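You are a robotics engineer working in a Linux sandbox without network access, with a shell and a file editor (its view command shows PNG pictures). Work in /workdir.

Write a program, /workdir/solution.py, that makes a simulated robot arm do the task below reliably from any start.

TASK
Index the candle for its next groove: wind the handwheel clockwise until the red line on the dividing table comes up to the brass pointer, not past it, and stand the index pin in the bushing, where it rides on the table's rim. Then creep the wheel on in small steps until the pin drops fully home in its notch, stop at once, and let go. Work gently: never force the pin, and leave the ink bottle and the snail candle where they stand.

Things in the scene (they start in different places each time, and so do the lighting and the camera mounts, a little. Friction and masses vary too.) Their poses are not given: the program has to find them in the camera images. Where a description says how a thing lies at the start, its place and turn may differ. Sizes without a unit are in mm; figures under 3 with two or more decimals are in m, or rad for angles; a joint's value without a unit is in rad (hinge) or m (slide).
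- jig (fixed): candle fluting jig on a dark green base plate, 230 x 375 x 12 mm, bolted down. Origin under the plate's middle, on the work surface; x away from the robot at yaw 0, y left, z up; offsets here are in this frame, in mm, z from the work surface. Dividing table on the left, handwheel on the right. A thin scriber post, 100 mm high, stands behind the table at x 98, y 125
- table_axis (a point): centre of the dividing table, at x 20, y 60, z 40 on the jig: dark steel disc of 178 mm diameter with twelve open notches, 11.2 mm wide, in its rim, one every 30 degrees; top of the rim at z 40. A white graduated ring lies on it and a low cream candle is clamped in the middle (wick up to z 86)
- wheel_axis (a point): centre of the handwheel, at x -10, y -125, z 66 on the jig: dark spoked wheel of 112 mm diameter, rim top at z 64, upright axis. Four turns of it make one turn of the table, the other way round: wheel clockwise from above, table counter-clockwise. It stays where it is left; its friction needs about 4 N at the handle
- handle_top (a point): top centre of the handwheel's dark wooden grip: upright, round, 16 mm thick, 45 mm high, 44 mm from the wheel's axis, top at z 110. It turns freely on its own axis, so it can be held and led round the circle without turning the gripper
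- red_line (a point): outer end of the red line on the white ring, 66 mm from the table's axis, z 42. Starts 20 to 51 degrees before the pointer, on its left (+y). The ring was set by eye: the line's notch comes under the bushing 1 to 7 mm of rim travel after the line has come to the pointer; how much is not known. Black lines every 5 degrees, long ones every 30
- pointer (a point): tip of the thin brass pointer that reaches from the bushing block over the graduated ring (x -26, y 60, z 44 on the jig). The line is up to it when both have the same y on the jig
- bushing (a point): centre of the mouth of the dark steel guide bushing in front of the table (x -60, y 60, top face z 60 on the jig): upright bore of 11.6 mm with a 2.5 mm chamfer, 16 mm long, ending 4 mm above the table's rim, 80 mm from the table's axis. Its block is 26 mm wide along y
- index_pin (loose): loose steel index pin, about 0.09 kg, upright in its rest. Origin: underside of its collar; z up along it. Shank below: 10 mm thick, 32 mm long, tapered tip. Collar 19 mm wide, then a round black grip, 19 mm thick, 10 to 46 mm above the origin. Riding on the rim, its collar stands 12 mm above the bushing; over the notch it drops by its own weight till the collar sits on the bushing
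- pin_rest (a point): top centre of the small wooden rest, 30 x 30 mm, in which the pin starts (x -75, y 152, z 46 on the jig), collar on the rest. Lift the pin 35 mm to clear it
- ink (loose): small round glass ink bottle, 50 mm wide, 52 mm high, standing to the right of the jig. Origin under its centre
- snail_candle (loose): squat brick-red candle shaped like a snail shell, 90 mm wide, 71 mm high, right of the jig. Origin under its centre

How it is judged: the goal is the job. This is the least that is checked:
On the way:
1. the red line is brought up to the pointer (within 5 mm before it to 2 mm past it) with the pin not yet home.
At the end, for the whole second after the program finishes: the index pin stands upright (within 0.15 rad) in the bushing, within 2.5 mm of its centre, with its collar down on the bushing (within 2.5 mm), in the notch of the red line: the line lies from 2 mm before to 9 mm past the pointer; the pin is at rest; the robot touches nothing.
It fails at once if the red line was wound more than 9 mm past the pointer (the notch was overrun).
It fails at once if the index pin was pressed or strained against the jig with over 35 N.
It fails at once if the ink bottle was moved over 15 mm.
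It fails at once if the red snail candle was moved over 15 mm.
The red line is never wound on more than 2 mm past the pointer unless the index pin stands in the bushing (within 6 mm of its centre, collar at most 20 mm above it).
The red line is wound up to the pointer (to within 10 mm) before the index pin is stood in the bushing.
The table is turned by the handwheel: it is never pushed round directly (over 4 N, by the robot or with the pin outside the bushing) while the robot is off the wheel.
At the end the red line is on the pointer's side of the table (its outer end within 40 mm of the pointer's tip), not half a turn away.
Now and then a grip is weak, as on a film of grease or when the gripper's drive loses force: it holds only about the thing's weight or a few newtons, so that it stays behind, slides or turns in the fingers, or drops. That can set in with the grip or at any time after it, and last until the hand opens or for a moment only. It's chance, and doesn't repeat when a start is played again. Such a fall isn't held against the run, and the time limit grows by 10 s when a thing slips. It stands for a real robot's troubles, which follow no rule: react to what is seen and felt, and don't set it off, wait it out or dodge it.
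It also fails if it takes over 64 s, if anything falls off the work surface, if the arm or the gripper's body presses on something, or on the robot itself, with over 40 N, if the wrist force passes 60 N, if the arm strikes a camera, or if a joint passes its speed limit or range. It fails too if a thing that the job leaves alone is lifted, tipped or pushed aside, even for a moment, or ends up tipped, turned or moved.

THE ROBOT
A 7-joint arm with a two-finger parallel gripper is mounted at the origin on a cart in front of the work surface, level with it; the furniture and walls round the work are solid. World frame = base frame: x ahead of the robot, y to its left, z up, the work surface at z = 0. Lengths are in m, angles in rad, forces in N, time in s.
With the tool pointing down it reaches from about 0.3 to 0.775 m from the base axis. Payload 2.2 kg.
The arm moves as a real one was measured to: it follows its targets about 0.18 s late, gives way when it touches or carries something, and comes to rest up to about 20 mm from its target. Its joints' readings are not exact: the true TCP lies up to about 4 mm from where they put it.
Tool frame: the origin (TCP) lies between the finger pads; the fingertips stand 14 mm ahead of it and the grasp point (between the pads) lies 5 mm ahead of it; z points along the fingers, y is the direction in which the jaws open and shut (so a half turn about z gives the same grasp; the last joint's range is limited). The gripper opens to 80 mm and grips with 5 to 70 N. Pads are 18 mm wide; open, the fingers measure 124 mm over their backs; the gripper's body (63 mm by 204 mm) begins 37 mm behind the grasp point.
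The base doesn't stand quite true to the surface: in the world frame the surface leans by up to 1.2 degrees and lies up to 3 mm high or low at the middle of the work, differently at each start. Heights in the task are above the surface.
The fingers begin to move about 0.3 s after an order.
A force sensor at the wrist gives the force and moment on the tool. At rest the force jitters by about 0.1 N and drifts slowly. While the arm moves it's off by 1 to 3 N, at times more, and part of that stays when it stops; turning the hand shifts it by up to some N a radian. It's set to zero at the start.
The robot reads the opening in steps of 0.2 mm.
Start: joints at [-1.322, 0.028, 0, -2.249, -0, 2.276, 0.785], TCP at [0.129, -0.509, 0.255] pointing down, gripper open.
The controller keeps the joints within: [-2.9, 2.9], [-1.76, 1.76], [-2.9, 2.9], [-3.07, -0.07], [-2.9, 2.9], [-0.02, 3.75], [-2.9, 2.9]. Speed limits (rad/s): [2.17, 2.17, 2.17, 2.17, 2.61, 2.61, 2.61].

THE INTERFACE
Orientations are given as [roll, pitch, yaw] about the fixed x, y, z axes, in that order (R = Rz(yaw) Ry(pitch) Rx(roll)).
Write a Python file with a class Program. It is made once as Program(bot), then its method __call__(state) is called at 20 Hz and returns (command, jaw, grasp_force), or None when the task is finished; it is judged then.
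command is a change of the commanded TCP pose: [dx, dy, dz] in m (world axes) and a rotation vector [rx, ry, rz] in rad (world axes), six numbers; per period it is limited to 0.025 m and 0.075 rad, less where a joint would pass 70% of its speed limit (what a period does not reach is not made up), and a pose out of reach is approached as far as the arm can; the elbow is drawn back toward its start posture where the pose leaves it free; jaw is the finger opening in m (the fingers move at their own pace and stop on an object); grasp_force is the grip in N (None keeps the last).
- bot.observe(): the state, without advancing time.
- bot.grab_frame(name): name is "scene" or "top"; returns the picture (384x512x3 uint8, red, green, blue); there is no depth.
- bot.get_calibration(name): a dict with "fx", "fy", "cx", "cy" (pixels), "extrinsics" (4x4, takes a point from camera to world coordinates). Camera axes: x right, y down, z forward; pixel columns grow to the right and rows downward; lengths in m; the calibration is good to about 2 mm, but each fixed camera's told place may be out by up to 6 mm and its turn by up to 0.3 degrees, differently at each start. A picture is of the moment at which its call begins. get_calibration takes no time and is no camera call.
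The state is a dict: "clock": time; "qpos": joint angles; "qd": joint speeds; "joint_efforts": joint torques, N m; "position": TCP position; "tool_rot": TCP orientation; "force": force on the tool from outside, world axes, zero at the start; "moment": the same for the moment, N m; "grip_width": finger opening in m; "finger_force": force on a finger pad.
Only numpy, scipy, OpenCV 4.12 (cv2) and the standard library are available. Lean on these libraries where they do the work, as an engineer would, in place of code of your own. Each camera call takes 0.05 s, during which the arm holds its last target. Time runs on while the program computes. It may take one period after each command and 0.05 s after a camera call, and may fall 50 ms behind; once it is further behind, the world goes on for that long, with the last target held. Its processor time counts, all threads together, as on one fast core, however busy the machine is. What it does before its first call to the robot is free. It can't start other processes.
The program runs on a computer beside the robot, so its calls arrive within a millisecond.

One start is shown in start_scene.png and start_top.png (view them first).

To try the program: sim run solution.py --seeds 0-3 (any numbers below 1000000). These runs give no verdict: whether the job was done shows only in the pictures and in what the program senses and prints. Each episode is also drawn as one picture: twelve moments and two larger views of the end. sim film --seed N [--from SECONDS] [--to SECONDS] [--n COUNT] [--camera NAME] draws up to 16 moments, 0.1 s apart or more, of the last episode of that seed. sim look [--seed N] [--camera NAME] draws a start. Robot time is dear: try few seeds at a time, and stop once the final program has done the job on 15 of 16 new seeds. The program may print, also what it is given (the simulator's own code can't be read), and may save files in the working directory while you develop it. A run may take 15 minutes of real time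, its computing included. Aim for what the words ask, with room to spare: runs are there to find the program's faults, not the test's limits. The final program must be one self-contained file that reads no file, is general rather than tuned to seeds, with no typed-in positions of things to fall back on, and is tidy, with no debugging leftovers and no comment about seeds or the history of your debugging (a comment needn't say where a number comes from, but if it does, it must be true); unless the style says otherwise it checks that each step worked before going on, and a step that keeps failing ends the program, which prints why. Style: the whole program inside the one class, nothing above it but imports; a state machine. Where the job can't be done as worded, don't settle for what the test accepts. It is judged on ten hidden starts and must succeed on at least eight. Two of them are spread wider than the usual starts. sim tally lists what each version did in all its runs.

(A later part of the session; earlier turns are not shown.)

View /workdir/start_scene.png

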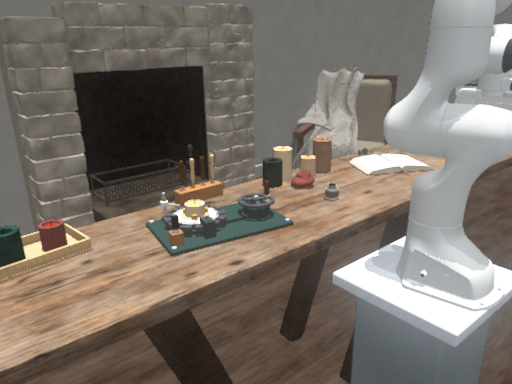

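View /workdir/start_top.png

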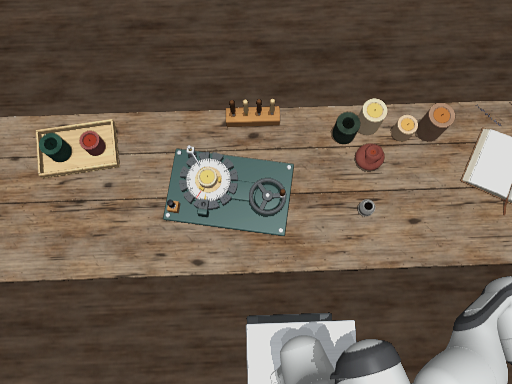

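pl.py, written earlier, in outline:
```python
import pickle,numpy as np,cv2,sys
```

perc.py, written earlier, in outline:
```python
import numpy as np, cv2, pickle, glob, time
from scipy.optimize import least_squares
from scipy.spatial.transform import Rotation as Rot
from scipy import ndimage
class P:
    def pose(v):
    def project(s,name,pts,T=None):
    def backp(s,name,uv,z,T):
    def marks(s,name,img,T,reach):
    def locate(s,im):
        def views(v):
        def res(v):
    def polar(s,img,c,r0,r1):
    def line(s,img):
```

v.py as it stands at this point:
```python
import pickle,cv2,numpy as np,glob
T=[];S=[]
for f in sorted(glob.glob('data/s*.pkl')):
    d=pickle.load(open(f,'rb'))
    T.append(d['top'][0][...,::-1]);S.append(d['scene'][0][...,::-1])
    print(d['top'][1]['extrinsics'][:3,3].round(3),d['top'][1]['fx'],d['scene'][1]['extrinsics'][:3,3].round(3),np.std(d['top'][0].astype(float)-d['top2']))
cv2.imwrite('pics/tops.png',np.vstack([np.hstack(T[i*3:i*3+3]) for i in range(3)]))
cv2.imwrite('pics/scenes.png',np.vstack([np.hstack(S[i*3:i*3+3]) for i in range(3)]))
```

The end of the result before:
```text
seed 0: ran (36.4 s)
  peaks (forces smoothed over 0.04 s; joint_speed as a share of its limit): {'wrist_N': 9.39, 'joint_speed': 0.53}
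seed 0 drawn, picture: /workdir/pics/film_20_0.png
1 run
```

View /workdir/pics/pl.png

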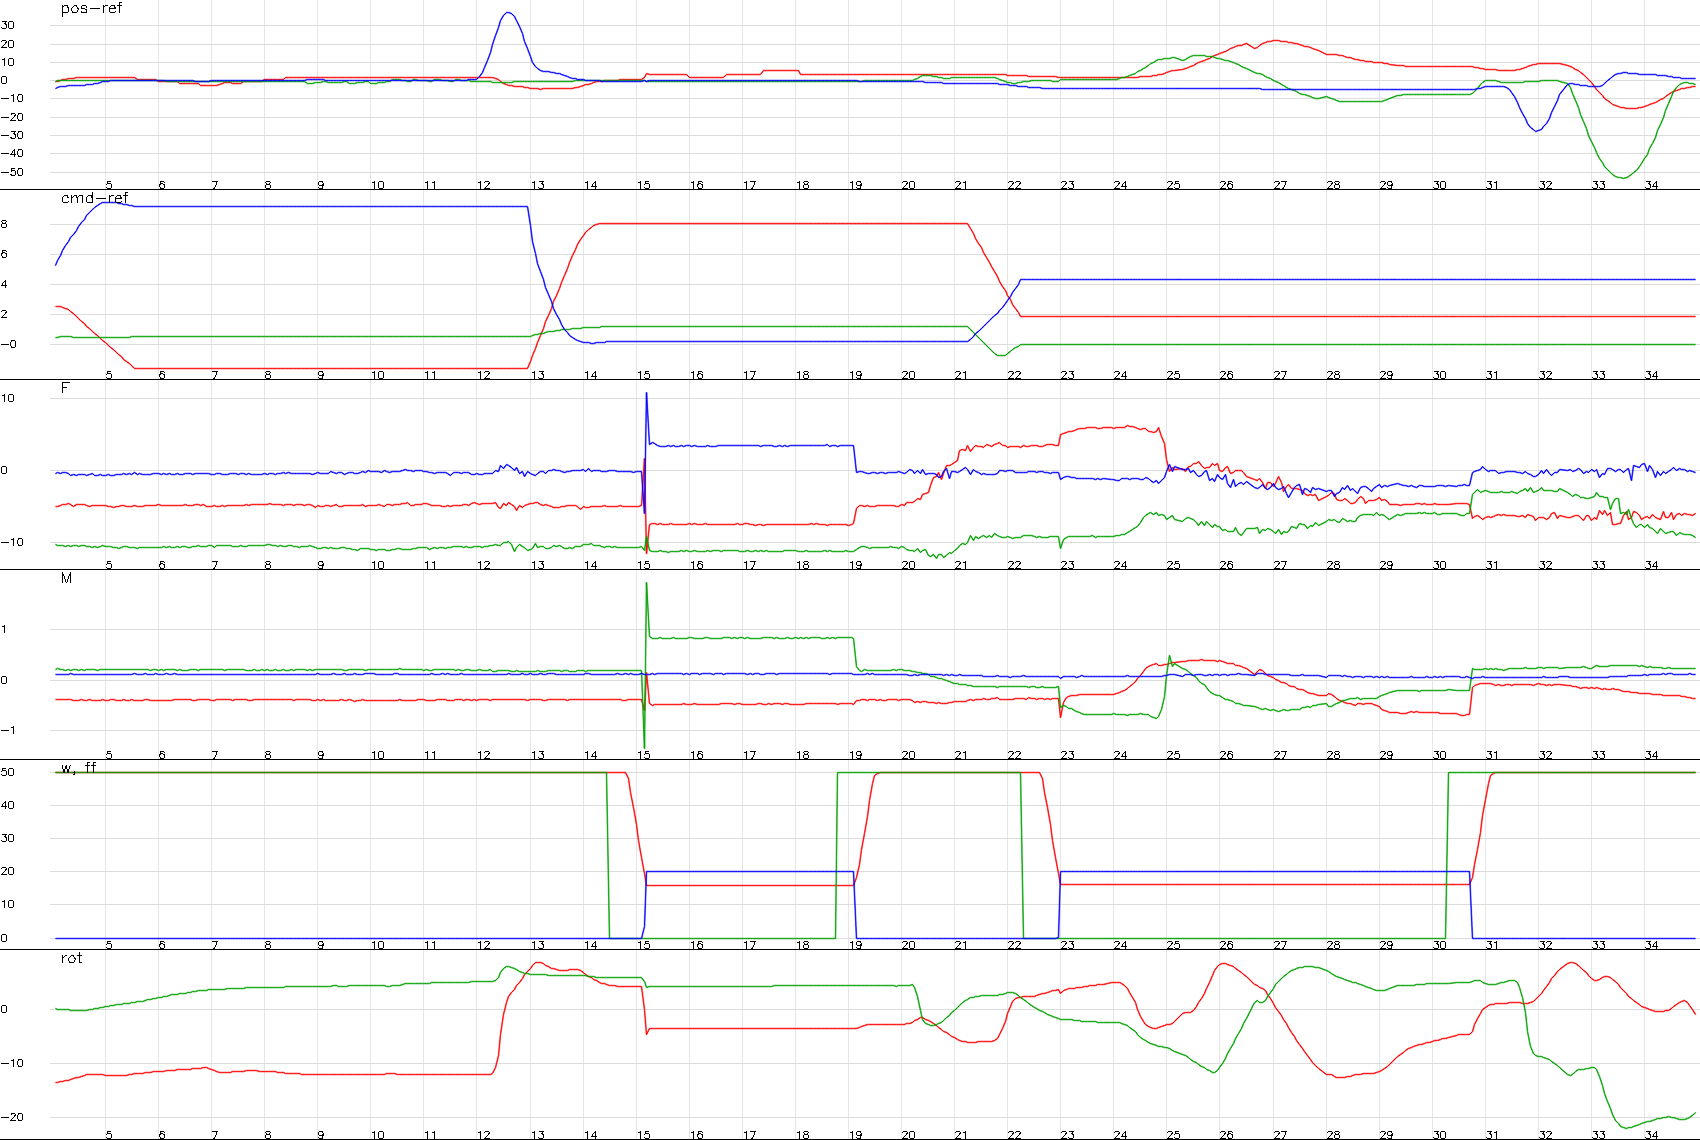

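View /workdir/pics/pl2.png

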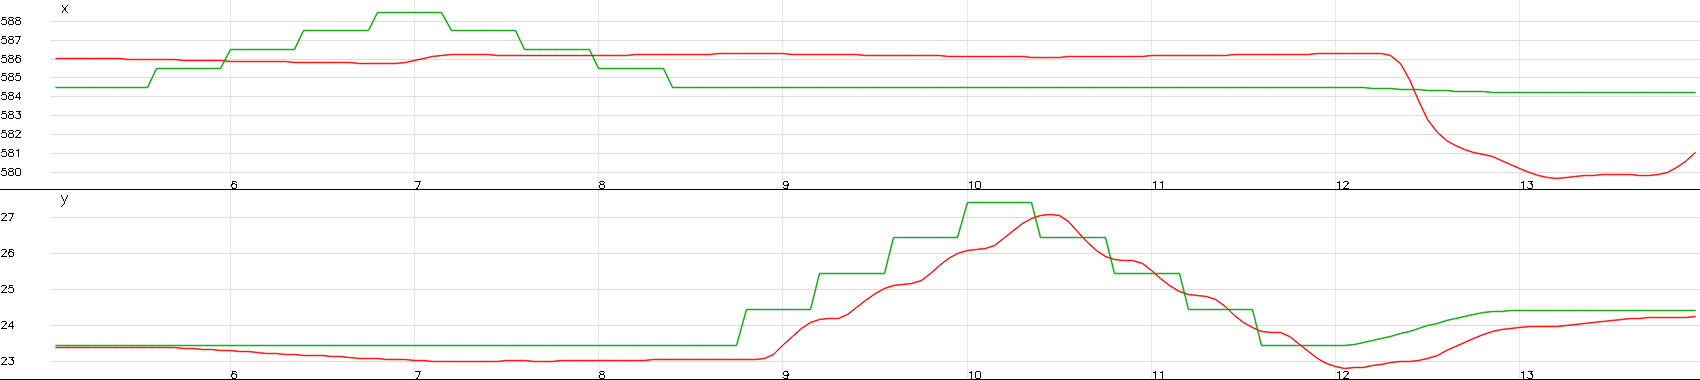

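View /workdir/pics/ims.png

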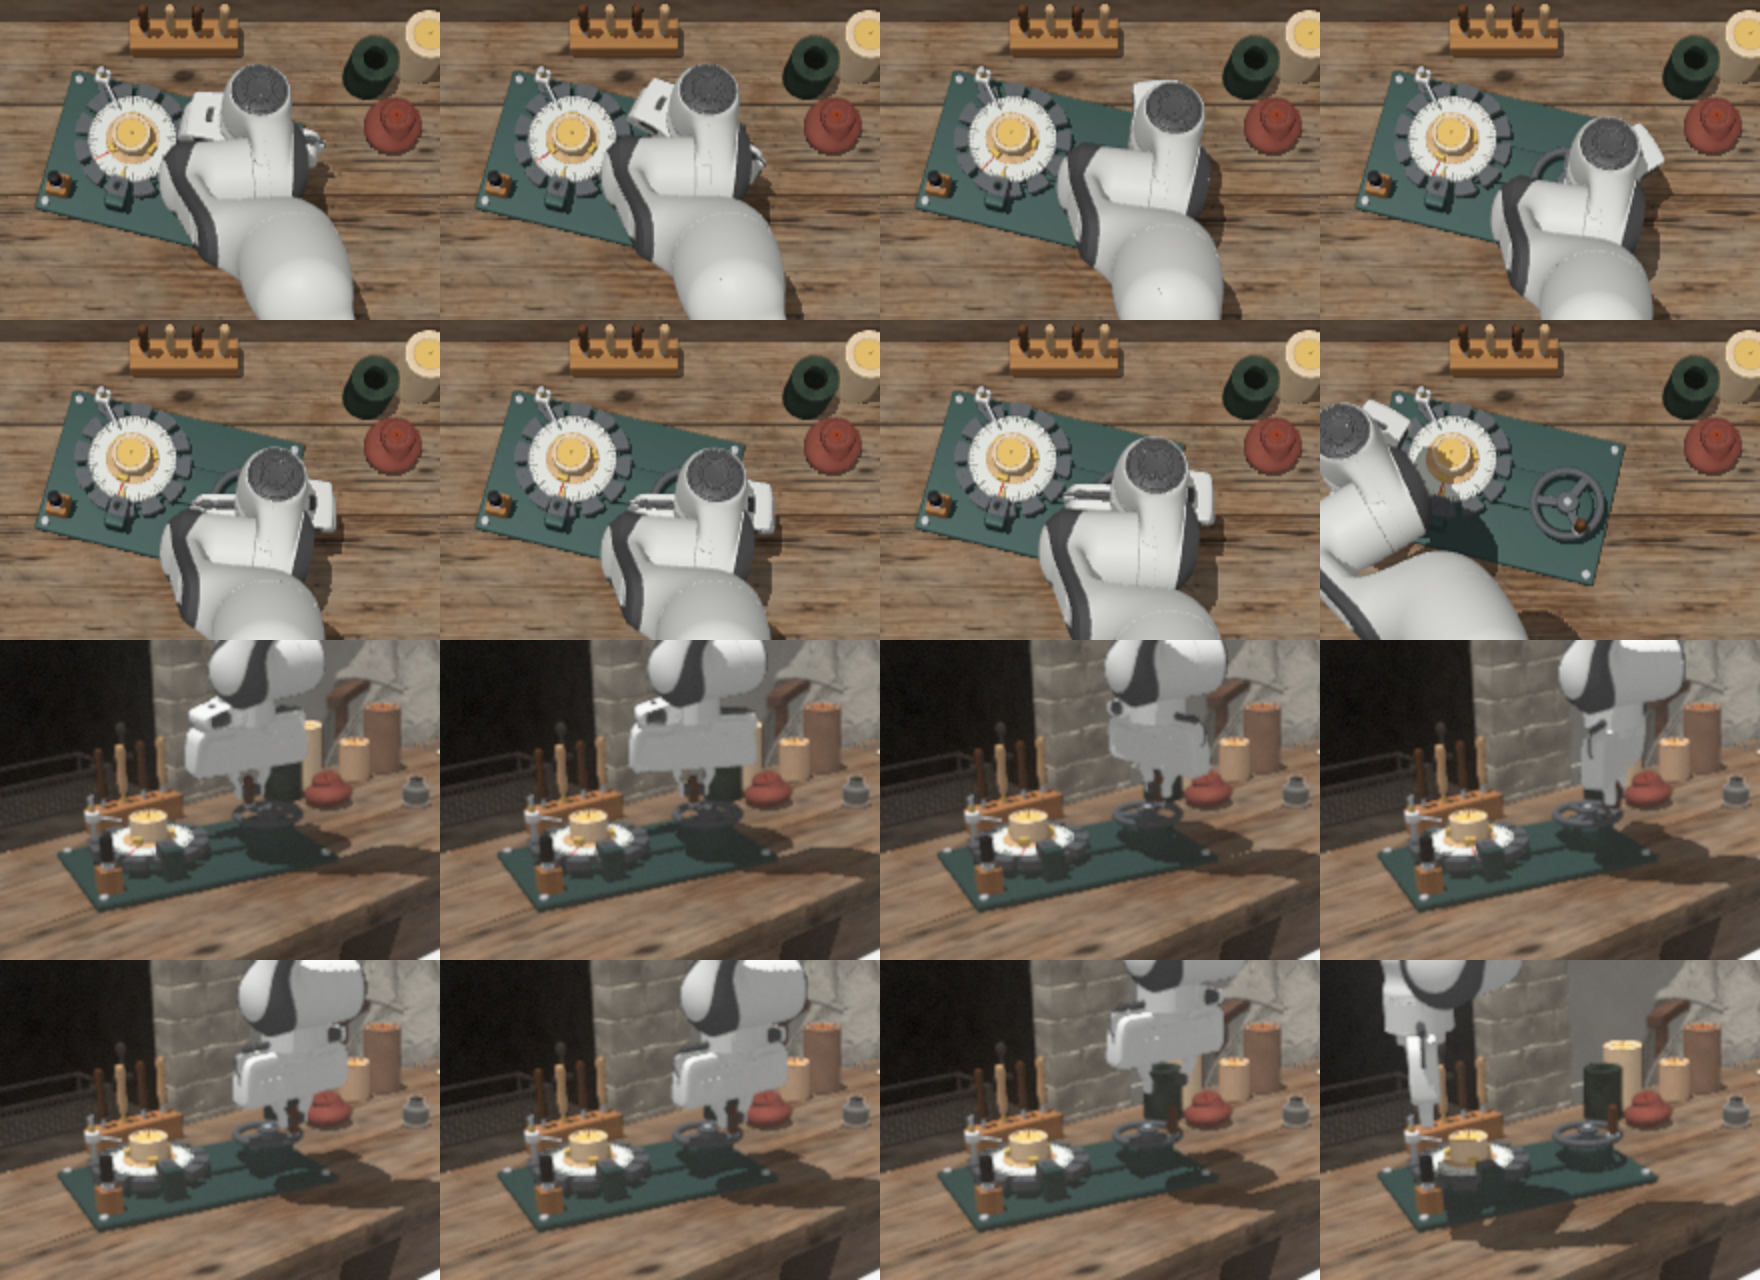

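```bash
cd /workdir; cat > jt.py <<'E'
from pl import *
from scipy.spatial.transform import Rotation as Rot
DH=[(0,.333,0),(0,0,-1),(0,.316,1),(.0825,0,1),(-.0825,.384,-1),(0,0,1),(.088,0,1)]
def fk(q):
    T=np.eye(4);Z=[];O=[]
    for (a,d,s),t in zip(DH,q):
        ca,sa=(1,0) if s==0 else (0,s);c,n=np.cos(t),np.sin(t)
        T=T@np.array([[c,-n,0,a],[n*ca,c*ca,-sa,-d*sa],[n*sa,c*sa,ca,d*ca],[0,0,0,1]]);Z.append(T[:3,2]);O.append(T[:3,3])
    p=T[:3,3]+T[:3,2]*.2104
    return p,np.vstack([np.cross(Z,p-np.array(O)).T,np.array(Z).T])
if __name__=='__main__':
    log,ims,J,V=pickle.load(open('data/exp.pkl','rb'));g=lambda k:np.array([l[k] for l in log]);t=g('clock')
    E=[]
    for i,l in enumerate(log):
        p,Jm=fk(l['qpos']);m=log[max(i-4,0)]
        if i%150==0:print(p-l['position'])
        e=np.r_[m['cmd']-l['position'],(Rot.from_euler('xyz',[np.pi,0,m['yaw']])*Rot.from_euler('xyz',l['tool_rot']).inv()).as_rotvec()]
        E.append(np.linalg.pinv(Jm)@e)
    E=np.array(E);qd=g('qd');k=t>3
    plot(t[k],[('j%d'%(j+1),np.c_[np.clip(E[k,j]*1e3,-25,25),np.clip(qd[k,j]*100,-10,10),np.clip((g('qpos')[k,j]-np.median(g('qpos')[80:220,j]))*1e3,-10,10)]) for j in range(7)],'pics/pl.png',H=170)
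    np.set_printoptions(precision=3,suppress=True,linewidth=200)
    for i in range(100,260,8):print(t[i],log[i]['qpos'],log[i]['joint_efforts'],(log[i]['cmd']-log[i]['position'])*1e3)
E
python3 jt.py
```

View /workdir/pics/pl.png

```text
[-4.26332205e-06  1.68354360e-05 -4.79996858e-03]
[ 4.99871290e-05 -2.94706724e-05 -4.79964923e-03]
[-2.57255750e-05 -2.43118126e-05 -4.79986949e-03]
[-3.59007184e-06 -1.29092386e-05 -4.79998130e-03]
[-2.54957754e-05 -2.00917308e-05 -4.79989024e-03]
5.1 [-0.131  0.33   0.175 -2.088 -0.091  2.423 -0.485] [ -0.127 -39.215   0.991  21.392   1.252   1.639  -0.512] [-1.755  0.497  9.474]
5.5 [-0.108  0.328  0.152 -2.088 -0.08   2.423 -0.492] [ -0.123 -39.415   0.765  21.115   1.255   1.646  -0.516] [-2.916  0.538  8.941]
5.9 [-0.089  0.328  0.132 -2.088 -0.072  2.423 -0.498] [ -0.132 -39.527   0.558  21.265   1.253   1.677  -0.509] [-1.986  0.6    9.096]
6.3 [-0.072  0.327  0.115 -2.088 -0.064  2.423 -0.503] [ -0.121 -39.605   0.385  21.533   1.257   1.7    -0.508] [-0.922  0.726  9.252]
6.7 [-0.058  0.327  0.1   -2.088 -0.058  2.423 -0.508] [ -0.128 -39.666   0.24   21.796   1.253   1.731  -0.515] [0.134 0.831 9.412]
7.1 [-0.046  0.327  0.088 -2.087 -0.052  2.423 -0.511] [ -0.117 -39.578   0.111  21.871   1.249   1.695  -0.504] [0.794 0.915 9.199]
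7.5 [-0.035  0.327  0.077 -2.087 -0.048  2.423 -0.515] [ -0.124 -39.735   0.003  21.697   1.247   1.703  -0.508] [-0.285  0.909  9.233]
7.9 [-0.027  0.327  0.068 -2.087 -0.043  2.423 -0.517] [ -0.124 -39.796  -0.088  21.455   1.254   1.693  -0.511] [-1.274  0.901  9.245]
8.3 [-0.019  0.326  0.061 -2.087 -0.04   2.423 -0.52 ] [ -0.127 -39.806  -0.173  21.198   1.25    1.667  -0.509] [-2.313  0.881  9.065]
8.7 [-0.013  0.326  0.054 -2.087 -0.037  2.423 -0.522] [ -0.124 -39.822  -0.239  20.939   1.261   1.659  -0.516] [-3.359  0.861  8.887]
9.1 [-0.006  0.326  0.049 -2.087 -0.034  2.423 -0.522] [ -0.206 -39.846  -0.354  20.954   1.249   1.661  -0.489] [-3.332  1.006  8.846]
9.5 [ 0.     0.326  0.045 -2.087 -0.032  2.423 -0.522] [ -0.188 -39.863  -0.381  20.966   1.252   1.659  -0.489] [-3.282  1.035  8.867]
9.9 [ 0.005  0.326  0.041 -2.087 -0.031  2.423 -0.522] [ -0.189 -39.864  -0.428  20.989   1.257   1.66   -0.468] [-3.236  1.063  8.868]
10.3 [ 0.01   0.326  0.038 -2.087 -0.029  2.423 -0.522] [ -0.193 -39.878  -0.46   20.997   1.259   1.664  -0.452] [-3.19   1.099  8.875]
10.7 [ 0.013  0.326  0.034 -2.087 -0.028  2.423 -0.523] [ -0.029 -39.883  -0.354  20.98    1.257   1.661  -0.515] [-3.222  0.832  8.868]
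11.1 [ 0.014  0.326  0.031 -2.087 -0.027  2.423 -0.525] [ -0.056 -39.886  -0.414  20.97    1.25    1.667  -0.511] [-3.266  0.824  8.86 ]
11.5 [ 0.015  0.325  0.028 -2.087 -0.025  2.423 -0.527] [ -0.062 -39.891  -0.438  20.967   1.247   1.655  -0.513] [-3.311  0.845  8.851]
11.9 [ 0.016  0.325  0.026 -2.087 -0.024  2.423 -0.53 ] [ -0.069 -39.898  -0.457  20.95    1.251   1.661  -0.506] [-3.353  0.846  8.842]
12.3 [ 0.017  0.325  0.024 -2.087 -0.024  2.423 -0.53 ] [ -0.117 -37.337  -0.532  19.512   1.248   1.864  -0.51 ] [ -3.33    1.228 -10.718]
12.7 [ 0.019  0.368  0.023 -2.1   -0.023  2.462 -0.53 ] [ -0.155 -37.454  -0.512  18.976   1.19    2.7    -0.489] [  1.508   1.216 -25.929]
```

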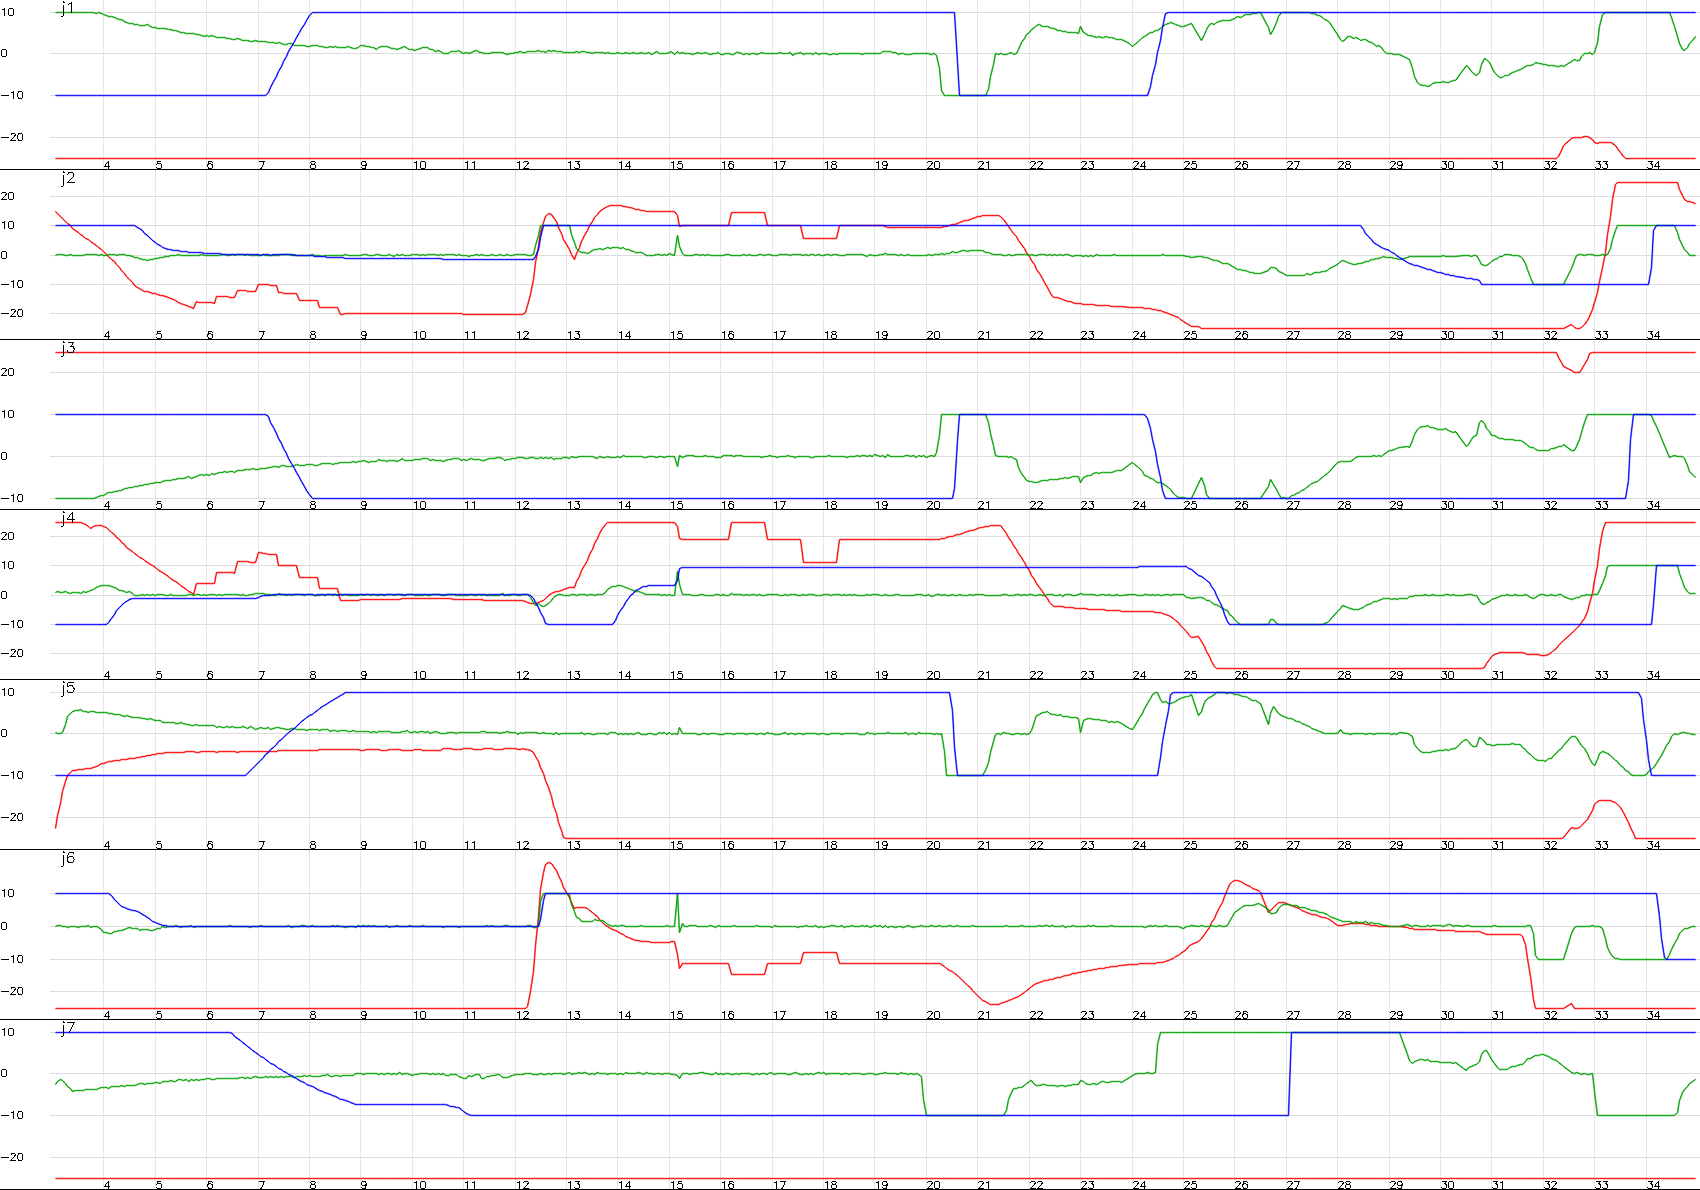

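```bash
cd /workdir; cat > jt2.py <<'E'
from jt import *
log,ims,J,V=pickle.load(open('data/exp.pkl','rb'));g=lambda k:np.array([l[k] for l in log]);t=g('clock')
ye=(g('tool_rot')[:,2]-g('yaw')+np.pi)%(2*np.pi)-np.pi;print(ye[::20].round(3))
Kx=np.diag([400,400,400,15,15,15.]);Kq=np.diag([40,30,50,25,35,25,10.]);Dq=np.diag([4,6,5,5,3,2,1.]);Dx=np.diag([37,37,37,2,2,2.])
E=[];y0=np.median(ye[100:220])
for i,l in enumerate(log):
    p,Jm=fk(l['qpos']);m=log[max(i-2,0)]
    e=np.r_[m['cmd']-l['position'],(Rot.from_euler('xyz',[np.pi,0,m['yaw']+y0])*Rot.from_euler('xyz',l['tool_rot']).inv()).as_rotvec()]
    E.append((Jm.T@Kx@Jm+Kq)@np.linalg.pinv(Jm)@e-(Jm.T@Dx@Jm+Dq)@l['qd'])
E=np.array(E);qd=g('qd');k=t>3;ef=g('joint_efforts')
plot(t[k],[('j%d'%(j+1),np.c_[np.clip(E[k,j],-4,4),np.clip(qd[k,j]*20,-2,2),np.clip(ef[k,j]-ef[200,j]+E[200,j],-4,4)]) for j in range(7)],'pics/pl.png',H=170)
E
python3 jt2.py
```

View /workdir/pics/pl.png

```text
[-0.003 -0.414 -0.535 -0.241 -0.237 -0.237 -0.237 -0.237 -0.237 -0.237
 -0.236 -0.237 -0.237 -0.236 -0.235 -0.235 -0.237 -0.237 -0.236 -0.236
 -0.403 -0.502 -0.277 -0.275 -0.243 -0.132 -0.017 -0.037 -0.138 -0.254
 -0.254 -0.251 -0.325 -0.484 -0.286]
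```

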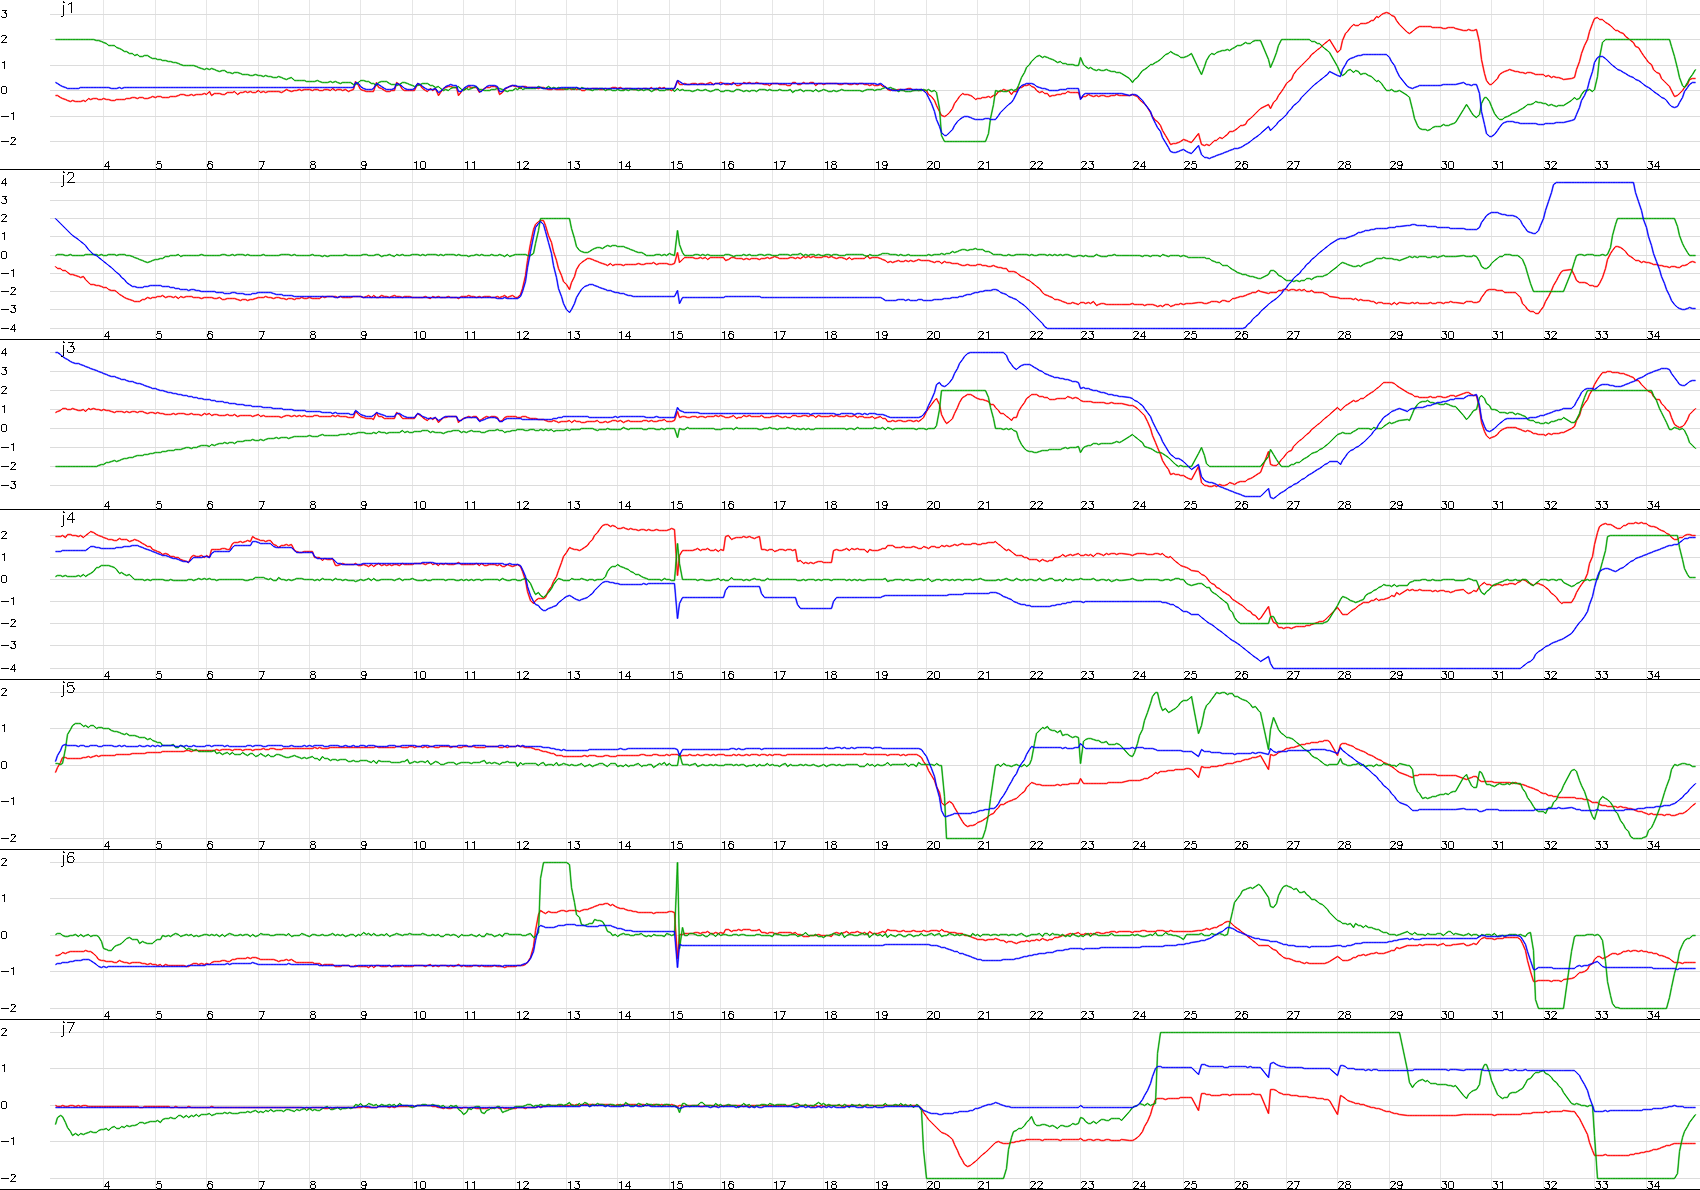

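```bash
cd /workdir; cat > sur.py <<'E'
from jt import *
from collections import deque
Kx=np.diag([400,400,400,15,15,15.]);Kq=np.diag([40,30,50,25,35,25,10.]);Dq=np.diag([4,6,5,5,3,2,1.]);Dx=np.diag([37,37,37,2,2,2.])
FR=np.array([.6,1.0,.5,1.25,.8,.55,.5]);BI=np.array([.3,-1.3,.3,.7,-.3,-.3,0])
def frames(q):
    T=np.eye(4);Z=[];O=[]
    for (a,d,s),t in zip(DH,q):
        ca,sa=(1,0) if s==0 else (0,s);c,n=np.cos(t),np.sin(t)
        T=T@np.array([[c,-n,0,a],[n*ca,c*ca,-sa,-d*sa],[n*sa,c*sa,ca,d*ca],[0,0,0,1]]);Z.append(T[:3,2]);O.append(T[:3,3])
    return T,np.array(Z),np.array(O)
def mass(q):
    T,Z,O=frames(q);M=np.diag([.3,.3,.3,.3,.15,.15,.1])
    for n,p,m in((3,O[3],5),(4,(O[3]+O[4])/2,2.5),(5,O[4],2),(7,O[6]+Z[6]*.1,2)):
        J=np.zeros((3,7));J[:,:n]=np.cross(Z[:n],p-O[:n]).T;M+=m*J.T@J
    return M
class Arm:
    def __init__(s,q,fs=1):s.q=q.copy();s.t=q.copy();s.v=np.zeros(7);s.h=deque([q.copy()]*14);s.fr=FR*fs
    def step(s,d):
        J=fk(s.t)[1];n=s.t+np.linalg.pinv(J)@d;o=s.t;s.t=n
        J=fk(s.q)[1];K=J.T@Kx@J+Kq;D=J.T@Dx@J+Dq;dt=.005;A=mass(s.q)+dt*D;M=mass(s.q)
        for i in range(10):
            s.h.append(o+(n-o)*(i+1)/10);b=M@s.v+dt*(K@(s.h.popleft()-s.q)-BI);v=s.v.copy()
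            for _ in range(6):
                for j in range(7):
                    r=b[j]-A[j]@v+A[j,j]*v[j];v[j]=np.sign(r)*max(abs(r)-dt*s.fr[j],0)/A[j,j]
            s.v=v;s.q=s.q+v*dt
def run(kp,ki,ff,q0,fs=1,fb=0):
    a=Arm(q0,fs);p0=fk(q0)[0];R0=frames(q0)[0][:3,:3];R=[p0]*20
    for d,T in(((0,0,0),.5),((0,0,-.05),1),((0,0,0),1),((0,0,.052),1),((-.015,-.09,0),1.2),((0,0,0),.8),((0,0,-.026),1.5),((0,0,0),1),((.004,0,0),.3),((0,0,0),1.2)):
        p=R[-1];n=int(T*20);R+=[p+np.array(d)*(1-np.cos(np.pi*i/n))/2 for i in range(1,n+1)]
    R=np.array(R);cmd=np.r_[p0,0,0,0];b=np.zeros(6);E=[];s=np.zeros(7);lag=p0.copy()
    for i in range(4,len(R)):
        p,J=fk(a.q);w=Rot.from_matrix(R0@frames(a.q)[0][:3,:3].T).as_rotvec()
        lag+=.4*(R[i-2]-lag)
        e=np.r_[lag-p,w];E.append(-e);b+=ki*e*[1,1,1,.5,.5,.5]
        Ji=np.linalg.pinv(J);want=Ji@(np.r_[R[i]-R[i-1],0,0,0]*20+fb*e)
        s+=.6*(np.tanh(want/.012)-s)
        c=np.r_[R[i],0,0,0]+b+kp*e+ff*J@np.linalg.solve(J.T@Kx@J+Kq,FR*s)
        a.step(c-cmd);cmd=c
    return np.array(E)*1e3
if __name__=='__main__':
    q0=np.array([.6,.25,0,-2.25,0,2.5,0]);rows=[]
    for c in((0,.1,0),(.6,.15,0),(1,.25,0),(1.5,.3,0),(.5,.1,.8),(.5,.08,.7,1,3),(.5,.08,.7,.7,3)):
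        E=run(*c[:3],q0,*c[3:])[30:];rows.append((str(c)+' rms %s'%E.std(0).round(1),np.clip(E[:,:3],-5,5)))
    plot(np.arange(len(E))*.05+.7,rows,'pics/pl.png',H=160)
E
python3 sur.py
```

View /workdir/pics/pl.png

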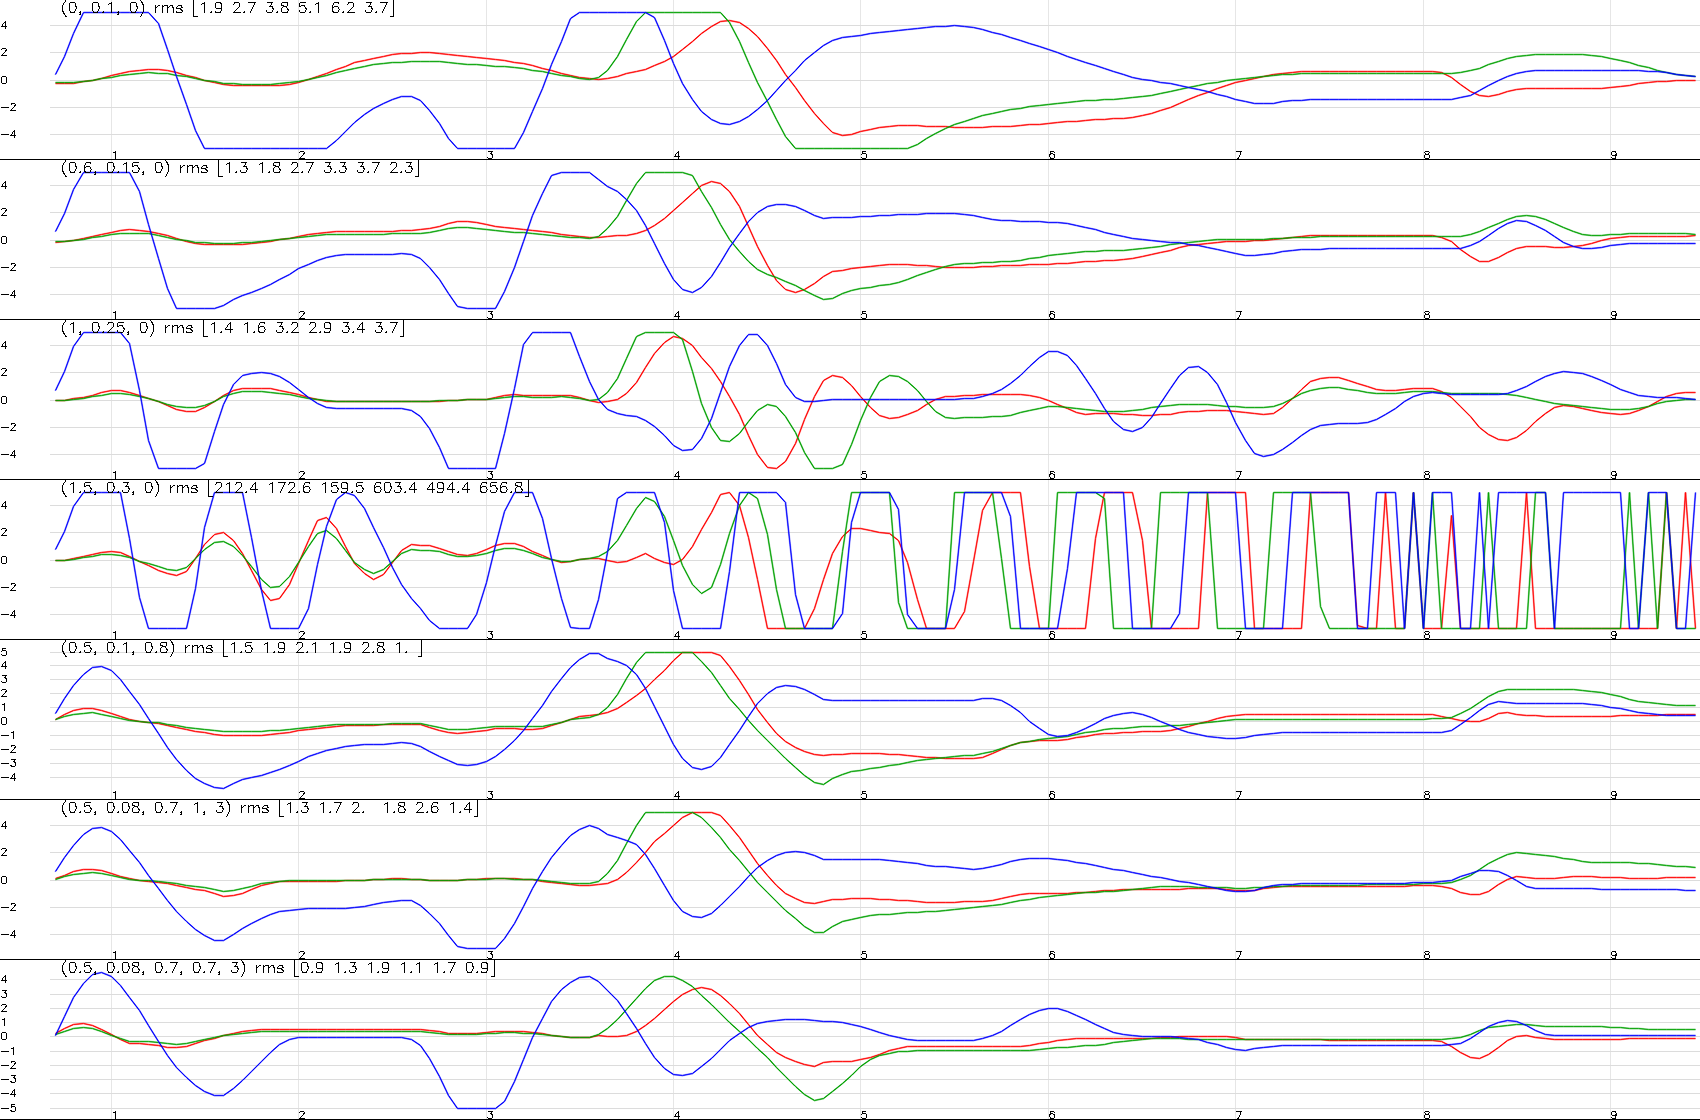

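```bash
cd /workdir; cat > tk.py <<'E'
from perc import *
A=np.zeros((120,400));N=A+1e-6
for f in sorted(glob.glob('data/s*.pkl')):
    d=pickle.load(open(f,'rb'));p=P();p.cal={k:d[k][1] for k in('top','scene')}
    p.locate({k:d[k][0] for k in('top','scene')});L=np.radians(p.line(d['top'][0])[2])
    r,a,c=p.polar(d['top'][0],np.array([.02,.06,.042]),.0425,.0715)
    x=(((a-L+np.pi/12)%(np.pi/6))/(np.pi/6)*400).astype(int);y=((r-.042)*4000).astype(int)
    np.add.at(A,(y,x),c[:,1]/np.percentile(c[:,1],80));np.add.at(N,(y,x),1)
G=lambda m:cv2.GaussianBlur(m,(0,0),sigmaX=4,sigmaY=2)
im=cv2.resize((G(A)/G(N)*240).clip(0,255).astype(np.uint8),(800,720))
for r in range(45,72,5):cv2.putText(im,str(r),(0,(r-42)*24+5),0,.6,128,2)
cv2.imwrite('pics/pl.png',im)
E
python3 tk.py
```

View /workdir/pics/pl.png

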